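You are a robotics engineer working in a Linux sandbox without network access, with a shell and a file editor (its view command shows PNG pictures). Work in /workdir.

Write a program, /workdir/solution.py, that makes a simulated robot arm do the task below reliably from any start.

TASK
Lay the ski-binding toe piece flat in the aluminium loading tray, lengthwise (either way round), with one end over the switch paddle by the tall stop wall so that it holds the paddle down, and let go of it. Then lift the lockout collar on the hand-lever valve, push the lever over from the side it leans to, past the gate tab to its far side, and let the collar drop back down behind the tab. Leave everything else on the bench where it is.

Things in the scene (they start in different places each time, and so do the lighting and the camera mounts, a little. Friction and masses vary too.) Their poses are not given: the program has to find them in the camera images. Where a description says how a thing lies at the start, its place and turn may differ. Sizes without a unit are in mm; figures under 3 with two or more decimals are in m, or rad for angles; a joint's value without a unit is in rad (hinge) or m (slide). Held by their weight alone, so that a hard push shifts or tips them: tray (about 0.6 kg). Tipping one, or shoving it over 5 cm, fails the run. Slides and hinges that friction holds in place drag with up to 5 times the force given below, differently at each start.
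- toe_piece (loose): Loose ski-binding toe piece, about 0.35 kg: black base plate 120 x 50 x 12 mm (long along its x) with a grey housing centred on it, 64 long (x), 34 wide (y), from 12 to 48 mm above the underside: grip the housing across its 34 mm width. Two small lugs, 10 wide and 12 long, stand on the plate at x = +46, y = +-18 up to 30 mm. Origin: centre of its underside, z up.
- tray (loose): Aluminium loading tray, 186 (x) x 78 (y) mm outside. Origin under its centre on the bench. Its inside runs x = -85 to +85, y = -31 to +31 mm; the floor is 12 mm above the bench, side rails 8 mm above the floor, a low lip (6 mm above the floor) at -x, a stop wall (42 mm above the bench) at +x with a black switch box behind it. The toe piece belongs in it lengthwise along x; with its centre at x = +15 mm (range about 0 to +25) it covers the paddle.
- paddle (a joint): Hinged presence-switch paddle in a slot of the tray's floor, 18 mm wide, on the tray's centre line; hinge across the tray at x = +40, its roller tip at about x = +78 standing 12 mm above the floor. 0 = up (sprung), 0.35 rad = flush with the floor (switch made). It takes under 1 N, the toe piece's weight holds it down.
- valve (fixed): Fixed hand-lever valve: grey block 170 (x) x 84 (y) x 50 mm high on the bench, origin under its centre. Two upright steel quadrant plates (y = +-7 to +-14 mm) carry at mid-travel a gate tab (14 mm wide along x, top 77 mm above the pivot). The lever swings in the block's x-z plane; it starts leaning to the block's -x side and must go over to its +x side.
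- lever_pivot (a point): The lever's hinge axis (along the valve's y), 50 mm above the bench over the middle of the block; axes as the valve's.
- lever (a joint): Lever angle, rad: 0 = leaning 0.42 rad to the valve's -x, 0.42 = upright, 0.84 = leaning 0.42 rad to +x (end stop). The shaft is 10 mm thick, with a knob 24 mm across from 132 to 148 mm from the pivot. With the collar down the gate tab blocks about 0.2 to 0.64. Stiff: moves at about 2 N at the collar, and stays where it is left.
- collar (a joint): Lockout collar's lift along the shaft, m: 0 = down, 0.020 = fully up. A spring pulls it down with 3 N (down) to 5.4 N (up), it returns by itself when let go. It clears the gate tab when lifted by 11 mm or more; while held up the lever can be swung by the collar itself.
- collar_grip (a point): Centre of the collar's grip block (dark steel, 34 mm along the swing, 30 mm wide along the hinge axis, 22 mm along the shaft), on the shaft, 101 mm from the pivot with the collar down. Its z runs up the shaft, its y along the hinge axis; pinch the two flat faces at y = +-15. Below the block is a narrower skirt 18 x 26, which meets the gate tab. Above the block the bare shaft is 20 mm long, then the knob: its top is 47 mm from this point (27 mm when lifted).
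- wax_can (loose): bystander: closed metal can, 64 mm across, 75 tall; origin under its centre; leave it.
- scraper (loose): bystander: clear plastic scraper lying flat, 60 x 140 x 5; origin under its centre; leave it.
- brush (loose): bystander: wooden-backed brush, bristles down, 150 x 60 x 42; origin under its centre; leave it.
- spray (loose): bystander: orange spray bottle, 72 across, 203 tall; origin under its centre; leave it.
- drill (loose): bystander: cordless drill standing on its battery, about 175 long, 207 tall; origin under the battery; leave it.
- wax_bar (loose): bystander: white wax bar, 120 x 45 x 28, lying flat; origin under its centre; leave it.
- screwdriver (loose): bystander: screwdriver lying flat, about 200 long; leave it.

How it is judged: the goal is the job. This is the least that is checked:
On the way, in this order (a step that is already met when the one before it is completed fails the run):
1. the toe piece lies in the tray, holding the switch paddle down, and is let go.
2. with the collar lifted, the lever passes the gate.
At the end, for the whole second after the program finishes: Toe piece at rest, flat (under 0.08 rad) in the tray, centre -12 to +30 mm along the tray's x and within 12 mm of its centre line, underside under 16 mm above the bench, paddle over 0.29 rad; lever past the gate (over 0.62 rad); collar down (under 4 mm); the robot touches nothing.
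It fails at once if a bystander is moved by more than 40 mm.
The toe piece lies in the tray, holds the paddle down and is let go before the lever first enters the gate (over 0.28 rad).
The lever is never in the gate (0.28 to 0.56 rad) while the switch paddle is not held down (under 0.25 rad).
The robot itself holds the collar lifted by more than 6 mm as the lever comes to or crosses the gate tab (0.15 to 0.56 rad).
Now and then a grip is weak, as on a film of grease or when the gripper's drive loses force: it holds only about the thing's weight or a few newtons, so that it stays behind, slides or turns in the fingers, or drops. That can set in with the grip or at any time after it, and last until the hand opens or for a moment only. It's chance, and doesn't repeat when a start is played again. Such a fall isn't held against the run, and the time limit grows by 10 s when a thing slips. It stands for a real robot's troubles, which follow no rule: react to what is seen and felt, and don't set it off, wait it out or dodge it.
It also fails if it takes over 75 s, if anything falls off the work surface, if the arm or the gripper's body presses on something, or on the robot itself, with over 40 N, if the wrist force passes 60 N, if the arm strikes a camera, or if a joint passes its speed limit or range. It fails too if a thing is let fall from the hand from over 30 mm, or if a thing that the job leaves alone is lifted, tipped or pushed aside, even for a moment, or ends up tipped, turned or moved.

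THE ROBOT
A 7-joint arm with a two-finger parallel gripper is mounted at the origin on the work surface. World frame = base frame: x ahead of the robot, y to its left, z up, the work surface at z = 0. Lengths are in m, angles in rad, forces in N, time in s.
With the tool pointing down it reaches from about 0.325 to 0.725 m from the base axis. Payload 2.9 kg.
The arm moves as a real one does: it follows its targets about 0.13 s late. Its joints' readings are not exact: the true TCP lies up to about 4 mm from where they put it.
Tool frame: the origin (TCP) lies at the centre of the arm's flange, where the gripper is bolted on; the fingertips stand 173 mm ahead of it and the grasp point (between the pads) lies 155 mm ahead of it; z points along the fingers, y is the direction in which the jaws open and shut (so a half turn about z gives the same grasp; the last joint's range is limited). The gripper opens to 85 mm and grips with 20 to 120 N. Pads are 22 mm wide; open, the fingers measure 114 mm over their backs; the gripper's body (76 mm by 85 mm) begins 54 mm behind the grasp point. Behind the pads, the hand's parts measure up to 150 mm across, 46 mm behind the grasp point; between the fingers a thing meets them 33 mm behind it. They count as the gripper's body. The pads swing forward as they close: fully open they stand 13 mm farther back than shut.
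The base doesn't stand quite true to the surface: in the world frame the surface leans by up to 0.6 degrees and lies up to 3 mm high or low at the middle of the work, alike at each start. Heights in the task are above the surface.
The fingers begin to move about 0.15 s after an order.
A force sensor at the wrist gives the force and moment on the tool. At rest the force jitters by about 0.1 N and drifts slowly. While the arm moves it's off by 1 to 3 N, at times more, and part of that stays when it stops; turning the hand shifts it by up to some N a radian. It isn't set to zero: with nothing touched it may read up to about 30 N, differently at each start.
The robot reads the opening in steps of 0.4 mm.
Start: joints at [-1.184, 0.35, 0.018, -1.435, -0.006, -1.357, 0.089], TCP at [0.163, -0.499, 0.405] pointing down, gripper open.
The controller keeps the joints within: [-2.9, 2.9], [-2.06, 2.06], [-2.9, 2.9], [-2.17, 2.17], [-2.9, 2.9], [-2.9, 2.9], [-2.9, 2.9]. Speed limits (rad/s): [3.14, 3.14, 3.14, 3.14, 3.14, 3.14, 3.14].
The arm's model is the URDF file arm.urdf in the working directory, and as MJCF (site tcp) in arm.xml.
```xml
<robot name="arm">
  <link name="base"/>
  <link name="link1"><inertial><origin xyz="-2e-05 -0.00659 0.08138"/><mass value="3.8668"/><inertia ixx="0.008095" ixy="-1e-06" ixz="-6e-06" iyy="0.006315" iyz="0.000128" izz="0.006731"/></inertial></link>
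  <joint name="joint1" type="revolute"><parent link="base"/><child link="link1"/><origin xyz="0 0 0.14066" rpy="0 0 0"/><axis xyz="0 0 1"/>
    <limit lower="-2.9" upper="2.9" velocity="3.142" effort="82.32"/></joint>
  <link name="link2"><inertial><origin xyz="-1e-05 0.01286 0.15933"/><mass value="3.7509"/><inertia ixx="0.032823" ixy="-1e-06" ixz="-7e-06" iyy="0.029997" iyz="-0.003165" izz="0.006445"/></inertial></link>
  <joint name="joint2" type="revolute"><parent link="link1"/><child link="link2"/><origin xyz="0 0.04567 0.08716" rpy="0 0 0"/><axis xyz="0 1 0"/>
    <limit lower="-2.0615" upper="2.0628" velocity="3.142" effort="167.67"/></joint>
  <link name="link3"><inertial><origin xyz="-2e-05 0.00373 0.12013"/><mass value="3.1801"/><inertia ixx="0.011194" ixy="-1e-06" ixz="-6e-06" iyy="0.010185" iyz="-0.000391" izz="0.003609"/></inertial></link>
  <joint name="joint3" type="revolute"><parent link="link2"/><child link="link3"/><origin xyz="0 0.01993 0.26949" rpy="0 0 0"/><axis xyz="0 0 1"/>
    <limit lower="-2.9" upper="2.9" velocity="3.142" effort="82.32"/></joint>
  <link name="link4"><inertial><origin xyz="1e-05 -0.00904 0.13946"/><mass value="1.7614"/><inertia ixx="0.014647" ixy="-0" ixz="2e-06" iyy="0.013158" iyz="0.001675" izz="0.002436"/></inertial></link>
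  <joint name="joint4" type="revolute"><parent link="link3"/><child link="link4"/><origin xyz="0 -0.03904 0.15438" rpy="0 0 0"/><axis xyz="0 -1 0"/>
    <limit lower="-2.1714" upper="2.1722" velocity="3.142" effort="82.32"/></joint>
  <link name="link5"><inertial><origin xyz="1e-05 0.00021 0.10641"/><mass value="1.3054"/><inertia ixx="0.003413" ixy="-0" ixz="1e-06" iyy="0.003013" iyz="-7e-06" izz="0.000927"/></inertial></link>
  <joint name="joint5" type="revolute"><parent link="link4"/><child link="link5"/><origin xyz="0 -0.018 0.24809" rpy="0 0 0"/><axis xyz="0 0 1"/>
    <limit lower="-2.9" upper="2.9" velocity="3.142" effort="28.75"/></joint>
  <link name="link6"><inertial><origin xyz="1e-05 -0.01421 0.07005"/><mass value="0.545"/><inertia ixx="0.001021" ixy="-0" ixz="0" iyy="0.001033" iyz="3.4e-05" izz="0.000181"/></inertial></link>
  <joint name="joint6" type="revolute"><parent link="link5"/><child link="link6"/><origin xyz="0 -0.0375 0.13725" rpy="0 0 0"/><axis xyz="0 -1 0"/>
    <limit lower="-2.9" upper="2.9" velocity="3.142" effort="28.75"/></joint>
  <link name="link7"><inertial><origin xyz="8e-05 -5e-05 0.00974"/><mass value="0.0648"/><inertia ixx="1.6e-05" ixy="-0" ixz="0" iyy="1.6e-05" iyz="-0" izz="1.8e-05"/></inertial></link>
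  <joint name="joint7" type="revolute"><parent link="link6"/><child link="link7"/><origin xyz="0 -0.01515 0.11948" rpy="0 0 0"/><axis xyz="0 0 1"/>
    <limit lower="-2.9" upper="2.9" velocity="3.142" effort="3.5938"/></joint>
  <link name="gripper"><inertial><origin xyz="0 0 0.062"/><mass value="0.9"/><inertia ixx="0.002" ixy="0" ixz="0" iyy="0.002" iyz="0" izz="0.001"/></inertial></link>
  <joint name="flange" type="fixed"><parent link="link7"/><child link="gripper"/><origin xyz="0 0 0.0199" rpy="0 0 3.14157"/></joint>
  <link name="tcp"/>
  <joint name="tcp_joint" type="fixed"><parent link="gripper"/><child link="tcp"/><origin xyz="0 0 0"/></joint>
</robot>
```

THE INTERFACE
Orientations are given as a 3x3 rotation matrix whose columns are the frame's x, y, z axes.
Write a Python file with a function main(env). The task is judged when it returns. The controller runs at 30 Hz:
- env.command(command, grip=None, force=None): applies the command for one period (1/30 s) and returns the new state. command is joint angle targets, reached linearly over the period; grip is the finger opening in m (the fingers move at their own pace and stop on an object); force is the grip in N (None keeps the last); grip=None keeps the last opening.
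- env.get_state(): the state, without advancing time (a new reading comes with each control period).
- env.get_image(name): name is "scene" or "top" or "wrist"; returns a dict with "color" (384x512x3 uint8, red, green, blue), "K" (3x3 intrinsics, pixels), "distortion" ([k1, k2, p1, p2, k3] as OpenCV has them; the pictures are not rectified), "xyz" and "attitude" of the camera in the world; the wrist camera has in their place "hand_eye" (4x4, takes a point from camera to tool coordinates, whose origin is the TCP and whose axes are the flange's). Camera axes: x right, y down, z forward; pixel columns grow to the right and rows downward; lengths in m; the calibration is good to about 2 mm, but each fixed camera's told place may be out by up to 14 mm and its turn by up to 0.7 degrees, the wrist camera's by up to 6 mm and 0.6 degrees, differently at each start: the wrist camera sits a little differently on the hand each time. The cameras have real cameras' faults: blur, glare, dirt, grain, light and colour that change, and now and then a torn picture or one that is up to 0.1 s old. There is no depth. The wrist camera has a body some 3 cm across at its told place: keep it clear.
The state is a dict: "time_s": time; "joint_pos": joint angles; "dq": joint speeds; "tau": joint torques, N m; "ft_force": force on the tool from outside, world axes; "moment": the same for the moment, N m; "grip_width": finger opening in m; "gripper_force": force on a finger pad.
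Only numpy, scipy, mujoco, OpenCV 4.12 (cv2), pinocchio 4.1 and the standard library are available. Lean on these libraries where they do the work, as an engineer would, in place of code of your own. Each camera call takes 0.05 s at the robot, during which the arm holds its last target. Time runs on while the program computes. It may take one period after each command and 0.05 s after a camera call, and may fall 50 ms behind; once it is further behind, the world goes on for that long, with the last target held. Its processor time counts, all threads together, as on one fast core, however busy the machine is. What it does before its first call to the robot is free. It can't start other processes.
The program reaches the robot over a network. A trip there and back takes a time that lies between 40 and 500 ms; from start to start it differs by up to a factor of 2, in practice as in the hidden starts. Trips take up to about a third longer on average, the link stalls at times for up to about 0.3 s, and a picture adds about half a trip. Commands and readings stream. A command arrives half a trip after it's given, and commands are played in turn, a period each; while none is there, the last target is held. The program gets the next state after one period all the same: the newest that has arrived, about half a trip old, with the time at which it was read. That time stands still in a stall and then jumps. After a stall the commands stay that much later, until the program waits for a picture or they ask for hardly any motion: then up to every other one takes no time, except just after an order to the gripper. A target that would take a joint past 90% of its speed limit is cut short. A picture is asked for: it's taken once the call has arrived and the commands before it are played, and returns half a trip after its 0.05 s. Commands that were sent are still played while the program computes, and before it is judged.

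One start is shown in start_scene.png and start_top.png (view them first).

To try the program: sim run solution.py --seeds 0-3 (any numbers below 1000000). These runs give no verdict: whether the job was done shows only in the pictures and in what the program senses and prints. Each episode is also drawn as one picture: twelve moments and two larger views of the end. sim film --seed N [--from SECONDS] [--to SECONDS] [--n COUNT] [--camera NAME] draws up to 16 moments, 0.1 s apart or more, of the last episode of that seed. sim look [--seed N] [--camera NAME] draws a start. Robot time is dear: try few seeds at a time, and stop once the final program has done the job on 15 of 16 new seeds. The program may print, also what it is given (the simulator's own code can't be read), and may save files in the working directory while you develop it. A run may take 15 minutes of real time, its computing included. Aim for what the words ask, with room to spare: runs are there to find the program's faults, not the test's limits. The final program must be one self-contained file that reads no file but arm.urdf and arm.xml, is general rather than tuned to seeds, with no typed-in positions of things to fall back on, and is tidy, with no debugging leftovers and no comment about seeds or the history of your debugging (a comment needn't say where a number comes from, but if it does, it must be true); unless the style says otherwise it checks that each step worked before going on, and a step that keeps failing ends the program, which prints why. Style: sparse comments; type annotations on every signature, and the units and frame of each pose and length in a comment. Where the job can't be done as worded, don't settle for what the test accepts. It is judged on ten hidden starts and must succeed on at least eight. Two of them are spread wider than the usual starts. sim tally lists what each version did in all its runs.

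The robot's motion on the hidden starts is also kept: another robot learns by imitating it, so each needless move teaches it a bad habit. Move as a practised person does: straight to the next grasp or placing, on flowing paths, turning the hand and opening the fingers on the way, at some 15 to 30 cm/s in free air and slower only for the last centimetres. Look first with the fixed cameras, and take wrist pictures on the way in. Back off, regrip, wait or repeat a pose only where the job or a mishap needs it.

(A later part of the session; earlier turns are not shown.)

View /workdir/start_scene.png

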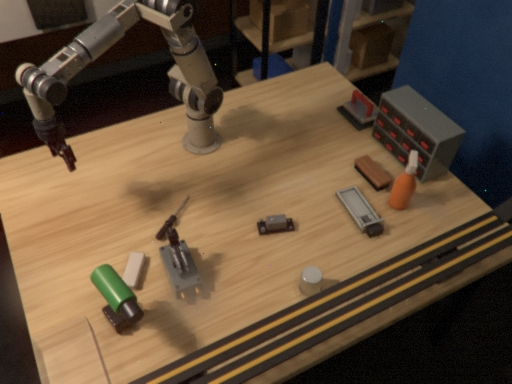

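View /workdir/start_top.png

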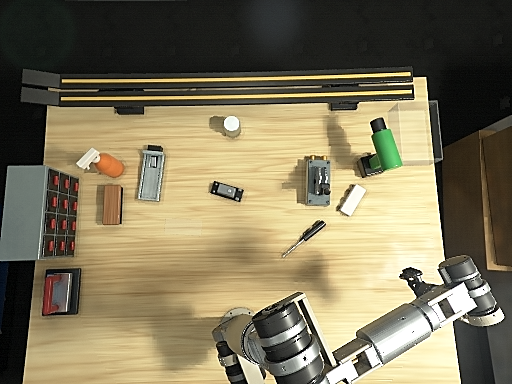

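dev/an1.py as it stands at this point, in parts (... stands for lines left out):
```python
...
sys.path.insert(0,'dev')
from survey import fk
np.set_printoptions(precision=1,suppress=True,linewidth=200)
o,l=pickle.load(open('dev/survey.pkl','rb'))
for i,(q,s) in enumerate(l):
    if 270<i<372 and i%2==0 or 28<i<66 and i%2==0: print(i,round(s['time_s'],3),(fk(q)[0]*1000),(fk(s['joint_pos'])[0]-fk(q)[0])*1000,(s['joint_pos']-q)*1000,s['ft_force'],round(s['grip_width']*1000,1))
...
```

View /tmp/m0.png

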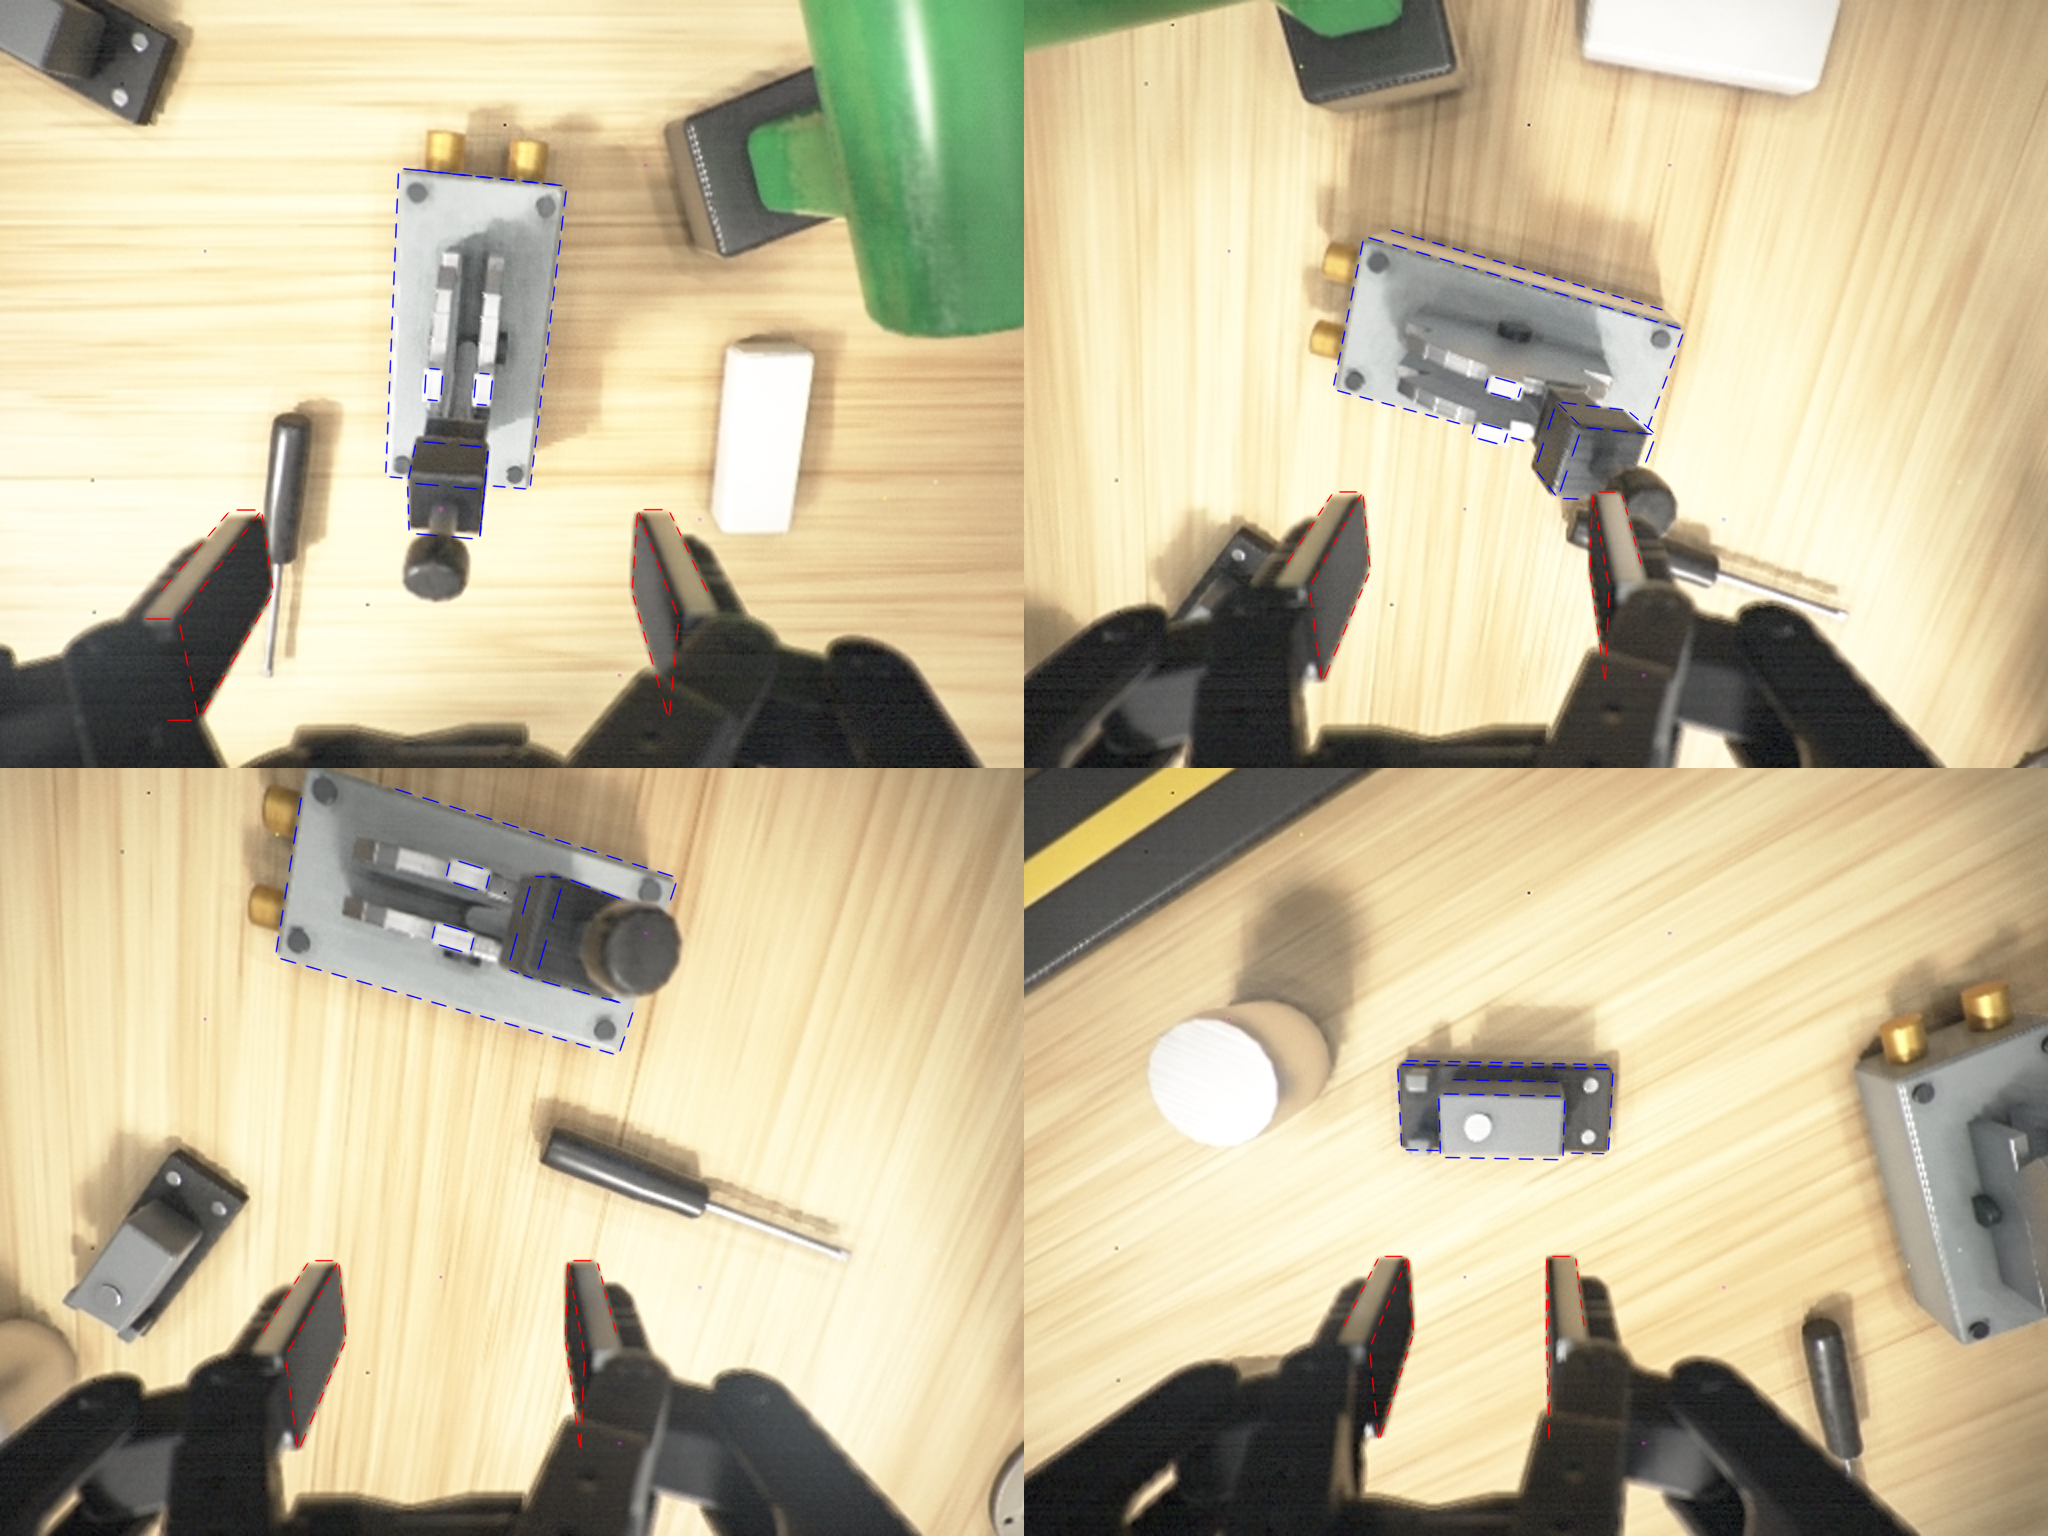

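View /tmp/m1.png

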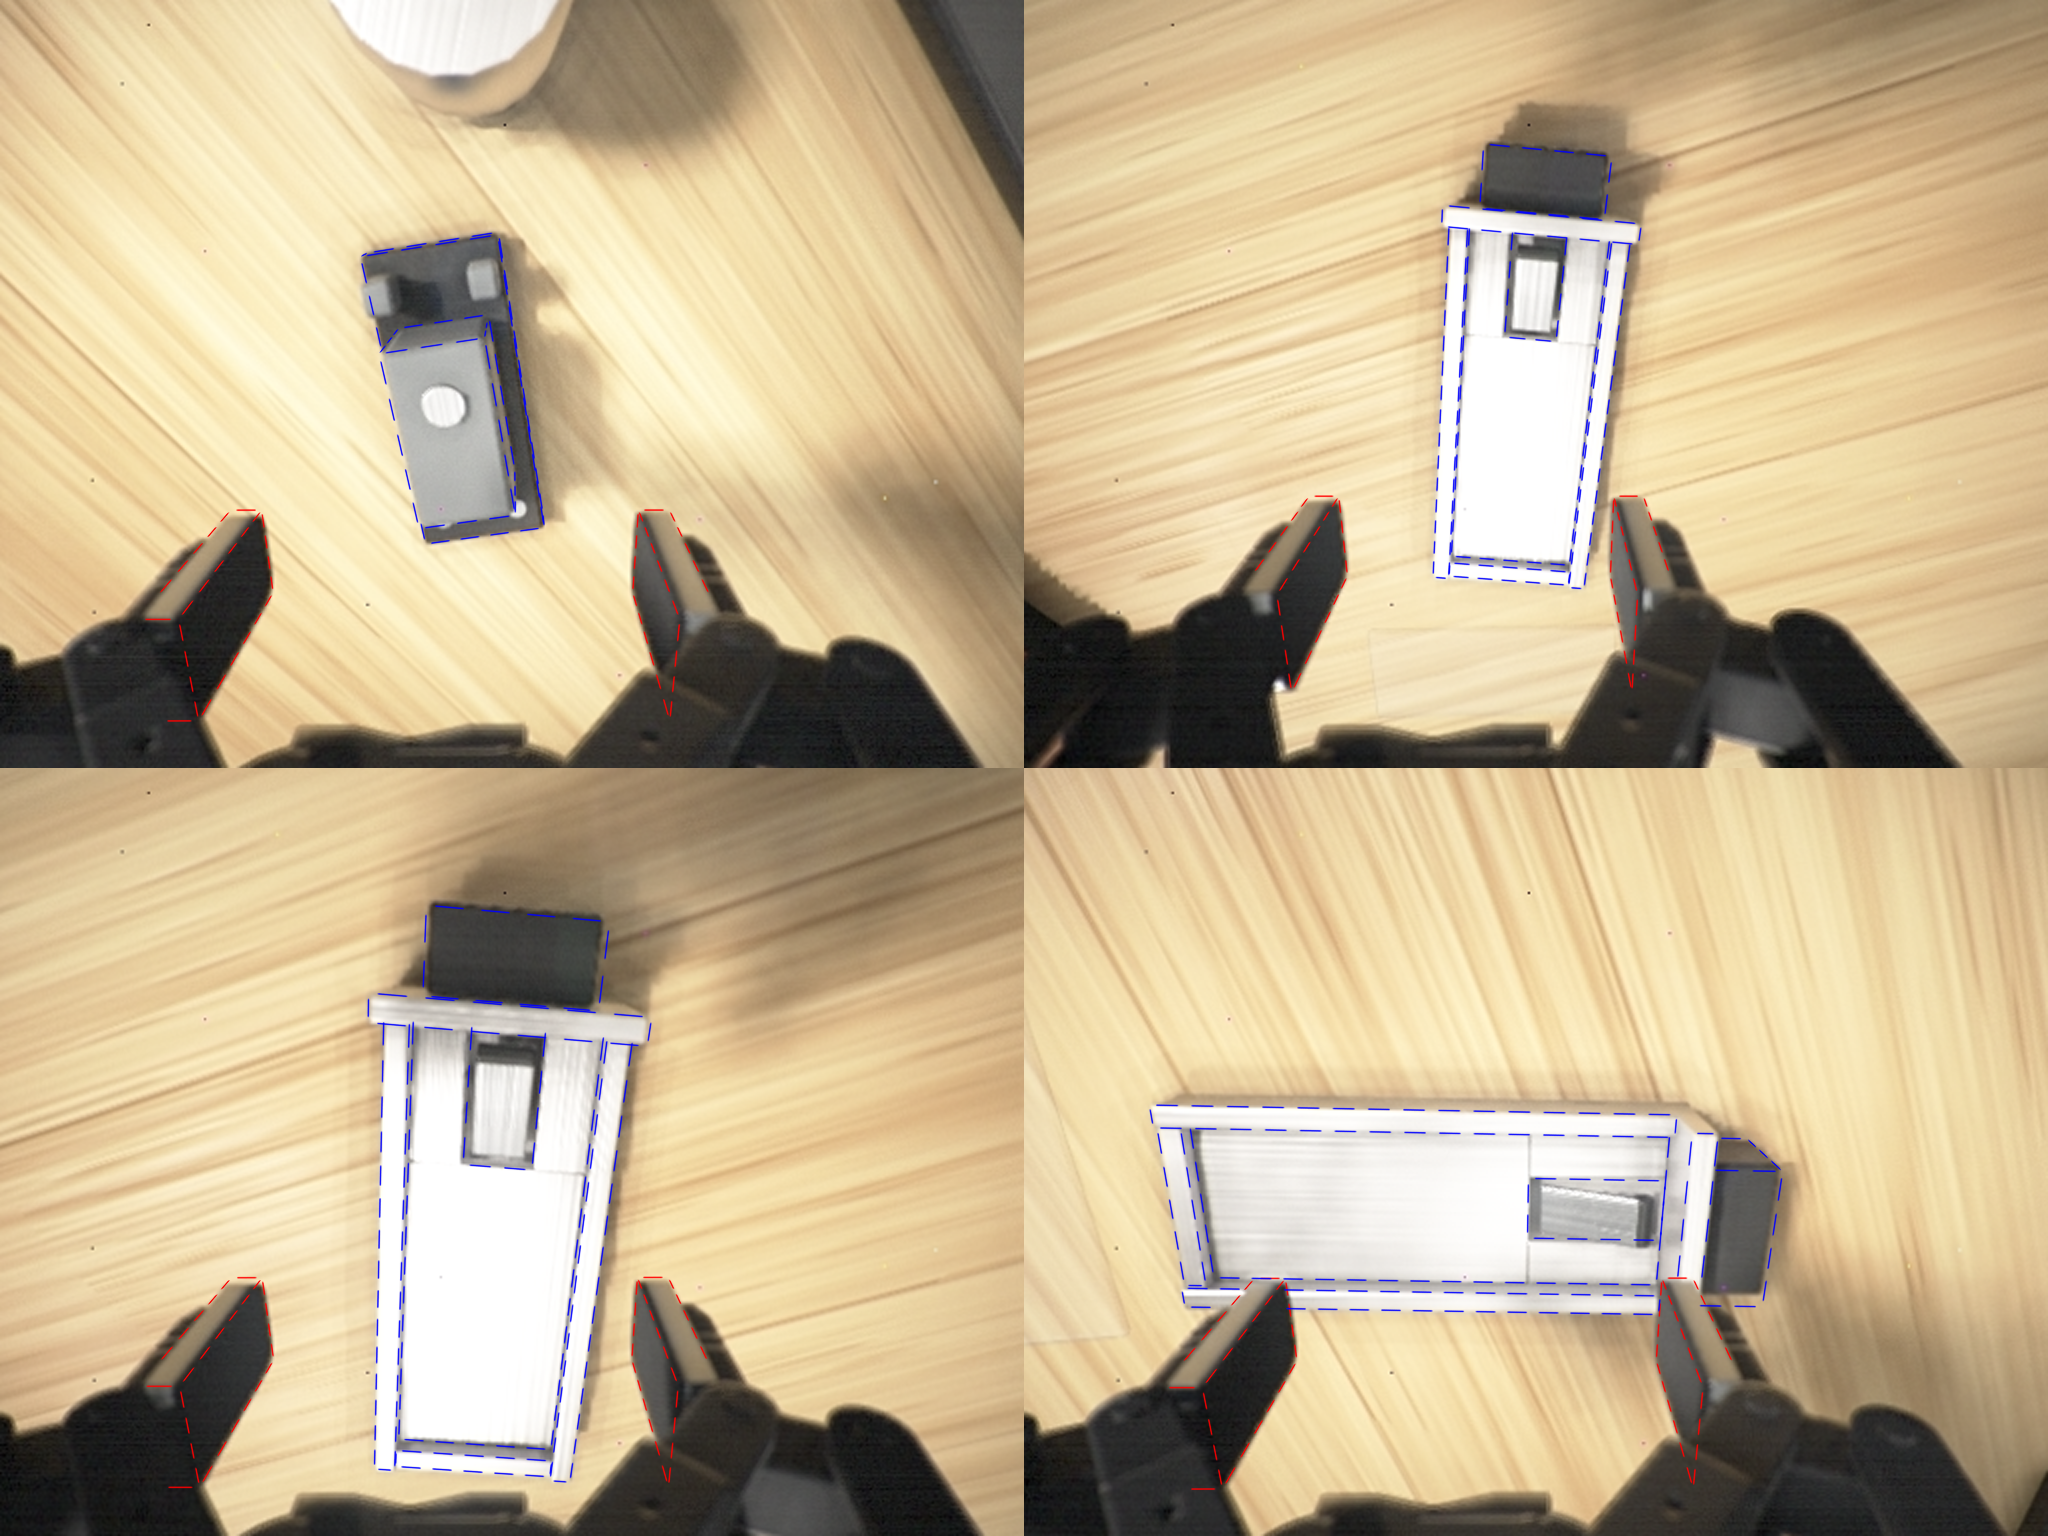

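```bash
cd /workdir; time (for s in $(seq 24 71); do for c in top scene; do p=$(sim look --seed $s --camera $c | awk '{print $2}'); mv $p dev/looks/${c}_$s.png; done; done)
cat > dev/reg.py <<'E'
# give each look picture an approximate calibration by registering it on the surveyed start
import pickle,numpy as np,cv2
o,l=pickle.load(open('dev/survey.pkl','rb'))
ref={'top':o[0][0],'scene':o[1][0]}
def feat(c,s):
    c=c.astype(np.float32);g=np.log(c.mean(2)+15);g=cv2.GaussianBlur(g,(0,0),1.2)
    m=np.hypot(cv2.Sobel(g,5,1,0),cv2.Sobel(g,5,0,1));m=m/(m+.5)
    return cv2.GaussianBlur(m,(0,0),s)
out={}
for s in range(72):
    out[s]=[]
    for n in ref:
        c=cv2.imread(f'dev/looks/{n}_{s}.png')[...,::-1].copy();r=ref[n]
        mask=np.full((384,512),255,np.uint8)
        if n=='top': mask[110:,85:420]=0;mask[260:]=0;mask[:,460:]=0
        else: cv2.fillConvexPoly(mask,np.array([(70,250),(380,140),(450,200),(120,370)]),0)
        a,b=feat(r['color'],3),feat(c,3)
        sc=cv2.matchTemplate(b,a[45:-45,45:-45],cv2.TM_CCOEFF_NORMED);x,y=cv2.minMaxLoc(sc)[3]
        W=np.array([[1,0,x-45],[0,1,y-45]],np.float32)
        for sg in (4,2):
            try: cc,W=cv2.findTransformECC(feat(r['color'],sg),feat(c,sg),W,cv2.MOTION_AFFINE,(3,60,1e-5),mask,1)
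            except cv2.error: cc=0
        uv=np.array([(u,v) for u in range(100,420,40) for v in range(100,300,40)],float)
        ray=np.c_[uv,np.ones(len(uv))]@np.linalg.inv(r['K']).T@r['attitude'].T;P=r['xyz']-ray*r['xyz'][2]/ray[:,2:]
        uv2=np.c_[uv,np.ones(len(uv))]@W.T.astype(float)
        rv=cv2.Rodrigues(r['attitude'].T)[0];tv=(-r['attitude'].T@r['xyz']).reshape(3,1)
        _,rv,tv=cv2.solvePnP(P,uv2,r['K'],None,rv,tv,True);R=cv2.Rodrigues(rv)[0].T
        out[s].append(dict(color=c,K=r['K'],distortion=r['distortion'],attitude=R,xyz=-R@tv.ravel()))
        if cc<.6: print(s,n,cc)
pickle.dump(out,open('dev/looks.pkl','wb'))
E
python dev/reg.py
cat > dev/an3.py <<'E'
import pickle,numpy as np,sys,time,cv2,importlib
sys.path.insert(0,'dev')
import V as S
from util import *
np.set_printoptions(precision=2,suppress=True,linewidth=200)
L=pickle.load(open('dev/looks.pkl','rb'))
sh=dict(toe=S.toe_shape(),tray=S.tray_shape(),valve=S.valve_shape(0))
def one(s):
    vs=[fixed(S,x) for x in L[s]]
    t=time.process_time();F=S.survey(vs,sh);t=time.process_time()-t
    img=big(L[s][0],1);txt=f'{s} {t:.2f} '
    for k,c in zip(sh,[(0,0,255),(255,0,0),(0,160,0)]):
        if k not in F: txt+=k+' MISSING';continue
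        T=F[k];e=np.abs(sh[k].corners[...,:2]).max((0,1))
        px=vs[0].project(S.apply(T,[(-e[0],-e[1],.02),(e[0],-e[1],.02),(e[0]+.04,0,.02),(e[0],e[1],.02),(-e[0],e[1],.02)]))
        cv2.polylines(img,[px.round().astype(np.int32)],True,c,1)
        same=lambda x:np.linalg.norm(x[2][:2]-T[:2,3])<.04
        op=[x for x in S.survey.options if x[1]==k]
        best=max(x[0] for x in op if same(x))
        flip=max([x[0] for x in op if same(x) and abs(S.wrap(x[2][2]-S.heading(T)))>1 and k!='toe'],default=0)
        oth=max([x[0] for x in op if not same(x)],default=0)
        txt+=f'| {k} {T[0,3]:.2f} {T[1,3]:5.2f} r{np.hypot(*T[:2,3]):.2f} {S.heading(T):5.2f} s{best:.2f} f{flip:.2f} o{oth:.2f}'+('!!' if best-max(flip,oth)<.05 else '  ')
    cv2.putText(img,str(s),(110,250),0,.6,(0,0,0),2)
    return txt,img[90:260,95:415],F
if __name__=='__main__':
    from multiprocessing import Pool
    R=Pool(4).map(one,range(72))
    for r in R: print(r[0])
    pickle.dump([r[2] for r in R],open('/tmp/F.pkl','wb'))
    cv2.imwrite('/tmp/m0.png',np.vstack([np.hstack([r[1] for r in R[i*6:i*6+6]]) for i in range(12)]))
E
OMP_NUM_THREADS=1 python dev/an3.py
```

View /tmp/m0.png

```text
9 top 0.5003910734896607
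31 top 0.5251110122471183
0 0.52 | toe 0.66 -0.08 r0.67  1.05 s0.84 f0.00 o0.63  | tray 0.47  0.20 r0.51 -0.42 s0.56 f0.28 o0.50  | valve 0.49 -0.30 r0.58 -0.17 s0.62 f0.58 o0.59!!
1 0.47 | toe 0.54  0.07 r0.55  0.88 s0.80 f0.00 o0.54  | tray 0.63 -0.24 r0.67  0.32 s0.63 f0.36 o0.60!!| valve 0.63  0.23 r0.67 -0.42 s0.83 f0.74 o0.31  
2 0.50 | toe 0.59 -0.01 r0.59  1.99 s0.83 f0.00 o0.66  | tray 0.54  0.28 r0.61 -0.32 s0.73 f0.44 o0.53  | valve 0.63 -0.24 r0.67 -0.04 s0.62 f0.54 o0.54  
3 0.47 | toe 0.57  0.04 r0.57  1.88 s0.75 f0.00 o0.71!!| tray 0.43  0.26 r0.50 -0.32 s0.68 f0.47 o0.52  | valve 0.57 -0.31 r0.65 -0.42 s0.67 f0.56 o0.58  
4 0.45 | toe 0.56 -0.04 r0.56  0.16 s0.88 f0.00 o0.65  | tray 0.60  0.25 r0.65 -0.32 s0.75 f0.48 o0.55  | valve 0.60 -0.19 r0.63  0.00 s0.75 f0.67 o0.49  
5 0.52 | toe 0.46  0.12 r0.47  0.36 s0.80 f0.00 o0.57  | tray 0.43 -0.26 r0.50 -0.21 s0.74 f0.49 o0.48  | valve 0.54  0.31 r0.62 -0.22 s0.72 f0.62 o0.64  
6 0.52 | toe 0.49 -0.13 r0.50  1.00 s0.67 f0.00 o0.57  | tray 0.56  0.32 r0.64 -0.10 s0.64 f0.40 o0.64!!| valve 0.62 -0.18 r0.65 -0.31 s0.75 f0.66 o0.63  
7 0.48 | toe 0.51  0.09 r0.51  0.84 s0.85 f0.00 o0.66  | tray 0.54 -0.29 r0.62 -0.31 s0.62 f0.40 o0.54  | valve 0.52  0.40 r0.65  0.48 s0.57 f0.51 o0.52!!
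8 0.52 | toe 0.46 -0.02 r0.46  1.15 s0.85 f0.00 o0.65  | tray 0.55  0.18 r0.58  0.21 s0.72 f0.46 o0.57  | valve 0.58 -0.19 r0.61 -0.21 s0.79 f0.71 o0.58  
9 0.51 | toe 0.42  0.08 r0.43  1.26 s0.77 f0.00 o0.55  | tray 0.44 -0.31 r0.54  0.21 s0.68 f0.49 o0.46  | valve 0.64  0.16 r0.66  0.28 s0.66 f0.50 o0.57  
10 0.47 | toe 0.48 -0.04 r0.48  2.03 s0.83 f0.00 o0.58  | tray 0.66  0.20 r0.69 -0.31 s0.61 f0.32 o0.50  | valve 0.66 -0.18 r0.68  0.68 s0.72 f0.63 o0.50  
11 0.51 | toe 0.60 -0.06 r0.60  1.05 s0.85 f0.00 o0.57  | tray 0.49  0.29 r0.57 -0.35 s0.68 f0.43 o0.53  | valve 0.45 -0.14 r0.47 -0.52 s0.56 f0.00 o0.55!!
12 0.52 | toe 0.66 -0.08 r0.66  1.98 s0.87 f0.00 o0.58  | tray 0.42 -0.15 r0.45 -0.31 s0.58 f0.35 o0.43  | valve 0.60  0.33 r0.68  0.07 s0.53 f0.46 o0.47  
13 0.53 | toe 0.48  0.09 r0.48  1.94 s0.79 f0.00 o0.67  | tray 0.44 -0.09 r0.45 -0.21 s0.75 f0.52 o0.41  | valve 0.56  0.21 r0.60 -0.31 s0.70 f0.60 o0.63  
14 0.52 | toe 0.64  0.11 r0.65  0.63 s0.84 f0.00 o0.54  | tray 0.43 -0.28 r0.51  0.31 s0.64 f0.56 o0.59!!| valve 0.63  0.30 r0.70 -0.01 s0.80 f0.61 o0.62  
15 0.48 | toe 0.49  0.04 r0.50  2.78 s0.88 f0.00 o0.65  | tray 0.54  0.29 r0.61 -0.35 s0.77 f0.54 o0.62  | valve 0.50 -0.21 r0.54 -0.15 s0.79 f0.70 o0.57  
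16 0.47 | toe 0.50 -0.09 r0.51  0.63 s0.85 f0.00 o0.62  | tray 0.55 -0.28 r0.61 -0.11 s0.71 f0.49 o0.53  | valve 0.62  0.26 r0.67  0.64 s0.78 f0.63 o0.54  
17 0.52 | toe 0.50  0.04 r0.50  1.05 s0.84 f0.00 o0.56  | tray 0.61  0.21 r0.65 -0.11 s0.62 f0.33 o0.55  | valve 0.53 -0.23 r0.58 -0.10 s0.72 f0.65 o0.61  
18 0.51 | toe 0.43 -0.03 r0.43  0.84 s0.79 f0.00 o0.56  | tray 0.53 -0.42 r0.68  0.12 s0.46 f0.30 o0.47!!| valve 0.57  0.30 r0.64  0.10 s0.67 f0.51 o0.54  
19 0.49 | toe 0.62  0.02 r0.62  2.51 s0.82 f0.00 o0.59  | tray 0.52 -0.28 r0.59 -0.42 s0.55 f0.28 o0.56!!| valve 0.57  0.18 r0.59 -0.53 s0.77 f0.67 o0.56  
20 0.53 | toe 0.46 -0.09 r0.47  0.04 s0.83 f0.00 o0.60  | tray 0.49 -0.29 r0.57  0.00 s0.63 f0.35 o0.55  | valve 0.48  0.26 r0.54  0.11 s0.82 f0.68 o0.58  
21 0.53 | toe 0.65  0.04 r0.65  0.53 s0.80 f0.00 o0.62  | tray 0.58  0.20 r0.62 -0.32 s0.72 f0.56 o0.46  | valve 0.44 -0.32 r0.54 -0.94 s0.65 f0.58 o0.52  
22 0.48 | toe 0.56  0.06 r0.57  2.82 s0.74 f0.00 o0.63  | tray 0.64 -0.20 r0.68  0.10 s0.59 f0.38 o0.51  | valve 0.62  0.21 r0.66  0.46 s0.77 f0.58 o0.51  
23 0.54 | toe 0.47  0.13 r0.49  2.61 s0.74 f0.00 o0.53  | tray 0.62  0.26 r0.67 -0.32 s0.81 f0.55 o0.51  | valve 0.45 -0.14 r0.47 -0.21 s0.75 f0.65 o0.51  
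24 0.51 | toe 0.51 -0.07 r0.51  0.04 s0.76 f0.00 o0.64  | tray 0.50 -0.47 r0.69  0.07 s0.54 f0.39 o0.49!!| valve 0.58  0.31 r0.65  0.01 s0.67 f0.54 o0.58  
25 0.52 | toe 0.51 -0.01 r0.51  2.72 s0.88 f0.00 o0.55  | tray 0.44  0.30 r0.53 -0.11 s0.76 f0.55 o0.60  | valve 0.46 -0.22 r0.51 -0.17 s0.65 f0.58 o0.58  
26 0.55 | toe 0.53  0.06 r0.54  2.88 s0.91 f0.00 o0.60  | tray 0.59  0.27 r0.65  0.11 s0.81 f0.52 o0.61  | valve 0.58 -0.12 r0.59  0.00 s0.79 f0.72 o0.67  
27 0.50 | toe 0.48 -0.09 r0.49  2.41 s0.80 f0.00 o0.59  | tray 0.56 -0.31 r0.64 -0.21 s0.52 f0.37 o0.54!!| valve 0.61  0.20 r0.64 -0.58 s0.75 f0.63 o0.68  
28 0.52 | toe 0.64  0.02 r0.64  2.51 s0.80 f0.00 o0.64  | tray 0.60  0.34 r0.69 -0.42 s0.67 f0.51 o0.57  | valve 0.52 -0.11 r0.53  0.11 s0.78 f0.69 o0.67  
29 0.53 | toe 0.58  0.12 r0.59  0.13 s0.69 f0.00 o0.50  | tray 0.53  0.27 r0.59 -0.21 s0.63 f0.45 o0.46  | valve 0.39 -0.20 r0.44 -1.84 s0.55 f0.51 o0.55!!
30 0.52 | toe 0.63  0.07 r0.64  1.98 s0.90 f0.00 o0.65  | tray 0.43  0.23 r0.49  0.10 s0.81 f0.56 o0.56  | valve 0.53 -0.20 r0.57 -0.37 s0.73 f0.66 o0.55  
31 0.54 | toe 0.46 -0.05 r0.46  1.94 s0.85 f0.00 o0.67  | tray 0.58 -0.18 r0.61  0.00 s0.58 f0.00 o0.58!!| valve 0.56  0.23 r0.61 -0.27 s0.79 f0.65 o0.61  
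32 0.52 | toe 0.47  0.11 r0.49  0.89 s0.83 f0.00 o0.69  | tray 0.41  0.08 r0.41  0.56 s0.50 f0.25 o0.48!!| valve 0.62  0.23 r0.66  0.06 s0.71 f0.56 o0.49  
33 0.54 | toe 0.42 -0.05 r0.42  1.47 s0.85 f0.00 o0.59  | tray 0.61 -0.24 r0.66 -0.21 s0.63 f0.33 o0.54  | valve 0.51  0.17 r0.54  0.05 s0.79 f0.68 o0.64  
34 0.49 | toe 0.67 -0.01 r0.67  2.51 s0.83 f0.00 o0.51  | tray 0.45  0.24 r0.51  0.11 s0.79 f0.52 o0.50  | valve 0.45 -0.18 r0.49  0.00 s0.72 f0.64 o0.47  
35 0.52 | toe 0.62 -0.04 r0.62  2.93 s0.89 f0.00 o0.66  | tray 0.55 -0.03 r0.55 -0.11 s0.55 f0.26 o0.57!!| valve 0.50  0.27 r0.57  0.06 s0.82 f0.70 o0.59  
36 0.51 | toe 0.47  0.01 r0.47  0.10 s0.88 f0.00 o0.64  | tray 0.59  0.19 r0.62 -0.10 s0.78 f0.58 o0.62  | valve 0.64 -0.18 r0.67  0.70 s0.76 f0.62 o0.65  
37 0.51 | toe 0.52  0.09 r0.53  1.88 s0.59 f0.00 o0.51  | tray 0.61 -0.15 r0.63  0.11 s0.62 f0.32 o0.42  | valve 0.62  0.26 r0.67 -0.72 s0.57 f0.50 o0.55!!
38 0.49 | toe 0.43 -0.11 r0.45  2.72 s0.86 f0.00 o0.61  | tray 0.56  0.17 r0.58  0.11 s0.80 f0.64 o0.52  | valve 0.40 -0.30 r0.50  2.87 s0.59 f0.55 o0.62!!
39 0.50 | toe 0.48  0.08 r0.49  2.90 s0.81 f0.00 o0.59  | tray 0.58 -0.19 r0.61 -0.12 s0.69 f0.49 o0.58  | valve 0.53  0.21 r0.56 -0.53 s0.78 f0.69 o0.68  
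40 0.51 | toe 0.54  0.05 r0.54  0.11 s0.80 f0.00 o0.62  | tray 0.58 -0.24 r0.63 -0.32 s0.79 f0.48 o0.52  | valve 0.65  0.28 r0.71  0.01 s0.63 f0.55 o0.62!!
41 0.51 | toe 0.49  0.01 r0.49  1.05 s0.90 f0.00 o0.65  | tray 0.51  0.24 r0.57  0.24 s0.80 f0.57 o0.55  | valve 0.61 -0.34 r0.70 -0.21 s0.68 f0.60 o0.63!!
42 0.53 | toe 0.55 -0.08 r0.55  1.99 s0.81 f0.00 o0.54  | tray 0.43  0.31 r0.53  0.11 s0.74 f0.54 o0.61  | valve 0.39 -0.28 r0.48  0.11 s0.79 f0.73 o0.53  
43 0.52 | toe 0.49  0.06 r0.50  2.72 s0.82 f0.00 o0.55  | tray 0.50 -0.43 r0.66 -0.08 s0.51 f0.29 o0.56!!| valve 0.56 -0.17 r0.59  0.06 s0.75 f0.70 o0.61!!
44 0.52 | toe 0.59  0.01 r0.59  1.62 s0.85 f0.00 o0.66  | tray 0.59  0.16 r0.61  0.32 s0.64 f0.45 o0.53  | valve 0.56 -0.23 r0.60  0.00 s0.71 f0.66 o0.50  
45 0.52 | toe 0.61 -0.02 r0.61  0.95 s0.79 f0.00 o0.60  | tray 0.52  0.33 r0.61  0.21 s0.45 f0.20 o0.50!!| valve 0.53 -0.28 r0.60 -0.21 s0.79 f0.71 o0.64  
46 0.54 | toe 0.54 -0.03 r0.54  2.20 s0.89 f0.00 o0.51  | tray 0.49  0.11 r0.50  0.10 s0.49 f0.27 o0.58!!| valve 0.48 -0.21 r0.53  0.28 s0.76 f0.66 o0.63  
47 0.52 | toe 0.57  0.03 r0.57  1.68 s0.82 f0.00 o0.63  | tray 0.61  0.26 r0.66 -0.32 s0.70 f0.52 o0.53  | valve 0.64 -0.24 r0.68  0.28 s0.75 f0.65 o0.52  
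48 0.50 | toe 0.43 -0.02 r0.43  1.68 s0.84 f0.00 o0.65  | tray 0.58  0.27 r0.65  0.11 s0.68 f0.47 o0.53  | valve 0.58 -0.18 r0.60  0.28 s0.61 f0.48 o0.54  
49 0.50 | toe 0.42  0.09 r0.43  1.00 s0.90 f0.00 o0.72  | tray 0.50  0.23 r0.55  0.10 s0.62 f0.44 o0.52  | valve 0.33 -0.21 r0.39  2.88 s0.54 f0.50 o0.47!!
50 0.54 | toe 0.46  0.14 r0.48  0.32 s0.67 f0.00 o0.62  | tray 0.57  0.27 r0.63  0.42 s0.54 f0.42 o0.49  | valve 0.56 -0.21 r0.60  0.20 s0.64 f0.60 o0.54!!
51 0.53 | toe 0.50 -0.08 r0.51  2.62 s0.77 f0.00 o0.53  | tray 0.47 -0.26 r0.54 -0.21 s0.66 f0.39 o0.53  | valve 0.60  0.33 r0.69  0.31 s0.63 f0.51 o0.58  
52 0.55 | toe 0.58  0.03 r0.58  2.57 s0.81 f0.00 o0.64  | tray 0.46 -0.14 r0.48 -0.42 s0.72 f0.44 o0.52  | valve 0.59 -0.47 r0.75 -1.33 s0.51 f0.45 o0.58!!
53 0.54 | toe 0.61  0.03 r0.61  1.36 s0.85 f0.00 o0.57  | tray 0.50 -0.15 r0.52  0.32 s0.64 f0.37 o0.50  | valve 0.54  0.24 r0.59  0.47 s0.64 f0.53 o0.48  
54 0.52 | toe 0.61 -0.05 r0.61 -0.07 s0.55 f0.00 o0.50!!| tray 0.47 -0.48 r0.67  0.29 s0.46 f0.31 o0.46!!| valve 0.42  0.18 r0.45  0.01 s0.68 f0.59 o0.61  
55 0.52 | toe 0.56 -0.05 r0.56  1.36 s0.80 f0.00 o0.56  | tray 0.52 -0.46 r0.70  0.25 s0.46 f0.37 o0.49!!| valve 0.60  0.38 r0.71  0.27 s0.57 f0.52 o0.53!!
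56 0.52 | toe 0.44 -0.09 r0.45  0.46 s0.65 f0.00 o0.55  | tray 0.53  0.09 r0.54  0.11 s0.38 f0.10 o0.39!!| valve 0.57 -0.42 r0.71  1.76 s0.54 f0.44 o0.52!!
57 0.53 | toe 0.53  0.01 r0.53  1.36 s0.74 f0.00 o0.58  | tray 0.62  0.27 r0.68 -0.12 s0.55 f0.26 o0.44  | valve 0.55 -0.33 r0.64  0.36 s0.69 f0.58 o0.48  
58 0.51 | toe 0.50  0.13 r0.51  2.56 s0.88 f0.00 o0.58  | tray 0.64 -0.17 r0.67 -0.21 s0.54 f0.40 o0.49!!| valve 0.45  0.30 r0.54  0.10 s0.81 f0.68 o0.57  
59 0.51 | toe 0.55 -0.10 r0.56  2.61 s0.79 f0.00 o0.66  | tray 0.50 -0.25 r0.56 -0.10 s0.62 f0.47 o0.54  | valve 0.41 -0.26 r0.48  0.10 s0.61 f0.56 o0.61!!
60 0.49 | toe 0.45  0.10 r0.46  1.31 s0.89 f0.00 o0.62  | tray 0.50 -0.29 r0.58  0.42 s0.71 f0.41 o0.54  | valve 0.59  0.32 r0.67  0.27 s0.70 f0.61 o0.51  
61 0.47 | toe 0.55 -0.04 r0.55  0.73 s0.89 f0.00 o0.70  | tray 0.57 -0.17 r0.59  0.21 s0.60 f0.39 o0.59!!| valve 0.47  0.26 r0.54  0.04 s0.86 f0.71 o0.68  
62 0.52 | toe 0.46  0.44 r0.64 -0.03 s0.56 f0.00 o0.55!!| tray 0.46  0.17 r0.49  0.38 s0.52 f0.47 o0.54!!| valve 0.54  0.18 r0.57  0.37 s0.71 f0.57 o0.59  
63 0.51 | toe 0.47 -0.09 r0.48  1.99 s0.84 f0.00 o0.57  | tray 0.41 -0.37 r0.55  0.00 s0.69 f0.56 o0.56  | valve 0.30 -0.37 r0.48 -3.11 s0.57 f0.00 o0.61!!
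64 0.50 | toe 0.50  0.06 r0.50  0.26 s0.73 f0.00 o0.56  | tray 0.62 -0.18 r0.65 -0.18 s0.57 f0.30 o0.46  | valve 0.61 -0.49 r0.78 -0.80 s0.56 f0.52 o0.52!!
65 0.46 | toe 0.50 -0.08 r0.51  0.79 s0.86 f0.00 o0.64  | tray 0.57 -0.25 r0.62 -0.21 s0.65 f0.41 o0.58  | valve 0.45  0.25 r0.52 -0.21 s0.74 f0.63 o0.61  
66 0.51 | toe 0.45 -0.05 r0.46  2.35 s0.74 f0.00 o0.66  | tray 0.52 -0.40 r0.65  0.02 s0.43 f0.17 o0.60!!| valve 0.58  0.15 r0.59  0.11 s0.84 f0.72 o0.60  
67 0.49 | toe 0.55 -0.13 r0.57  3.03 s0.84 f0.00 o0.66  | tray 0.44 -0.23 r0.50 -0.21 s0.59 f0.34 o0.61!!| valve 0.45  0.15 r0.47 -0.42 s0.81 f0.75 o0.67  
68 0.50 | toe 0.49  0.12 r0.51  1.78 s0.90 f0.00 o0.64  | tray 0.52  0.27 r0.59  0.10 s0.68 f0.41 o0.56  | valve 0.62 -0.17 r0.65  0.27 s0.80 f0.70 o0.58  
69 0.51 | toe 0.67 -0.00 r0.67  2.51 s0.62 f0.00 o0.60!!| tray 0.59  0.30 r0.66  0.21 s0.63 f0.42 o0.49  | valve 0.49 -0.26 r0.55 -0.20 s0.68 f0.64 o0.59!!
70 0.47 | toe 0.49 -0.07 r0.50  1.26 s0.87 f0.00 o0.57  | tray 0.48  0.29 r0.56  0.42 s0.78 f0.49 o0.55  | valve 0.60 -0.31 r0.67 -0.58 s0.73 f0.66 o0.49  
71 0.49 | toe 0.54  0.03 r0.54  1.78 s0.86 f0.00 o0.59  | tray 0.61  0.24 r0.66  0.10 s0.69 f0.41 o0.49  | valve 0.58 -0.31 r0.66 -0.42 s0.68 f0.59 o0.63!!

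real	1m55.216s
user	0m2.474s
sys	0m0.603s
```

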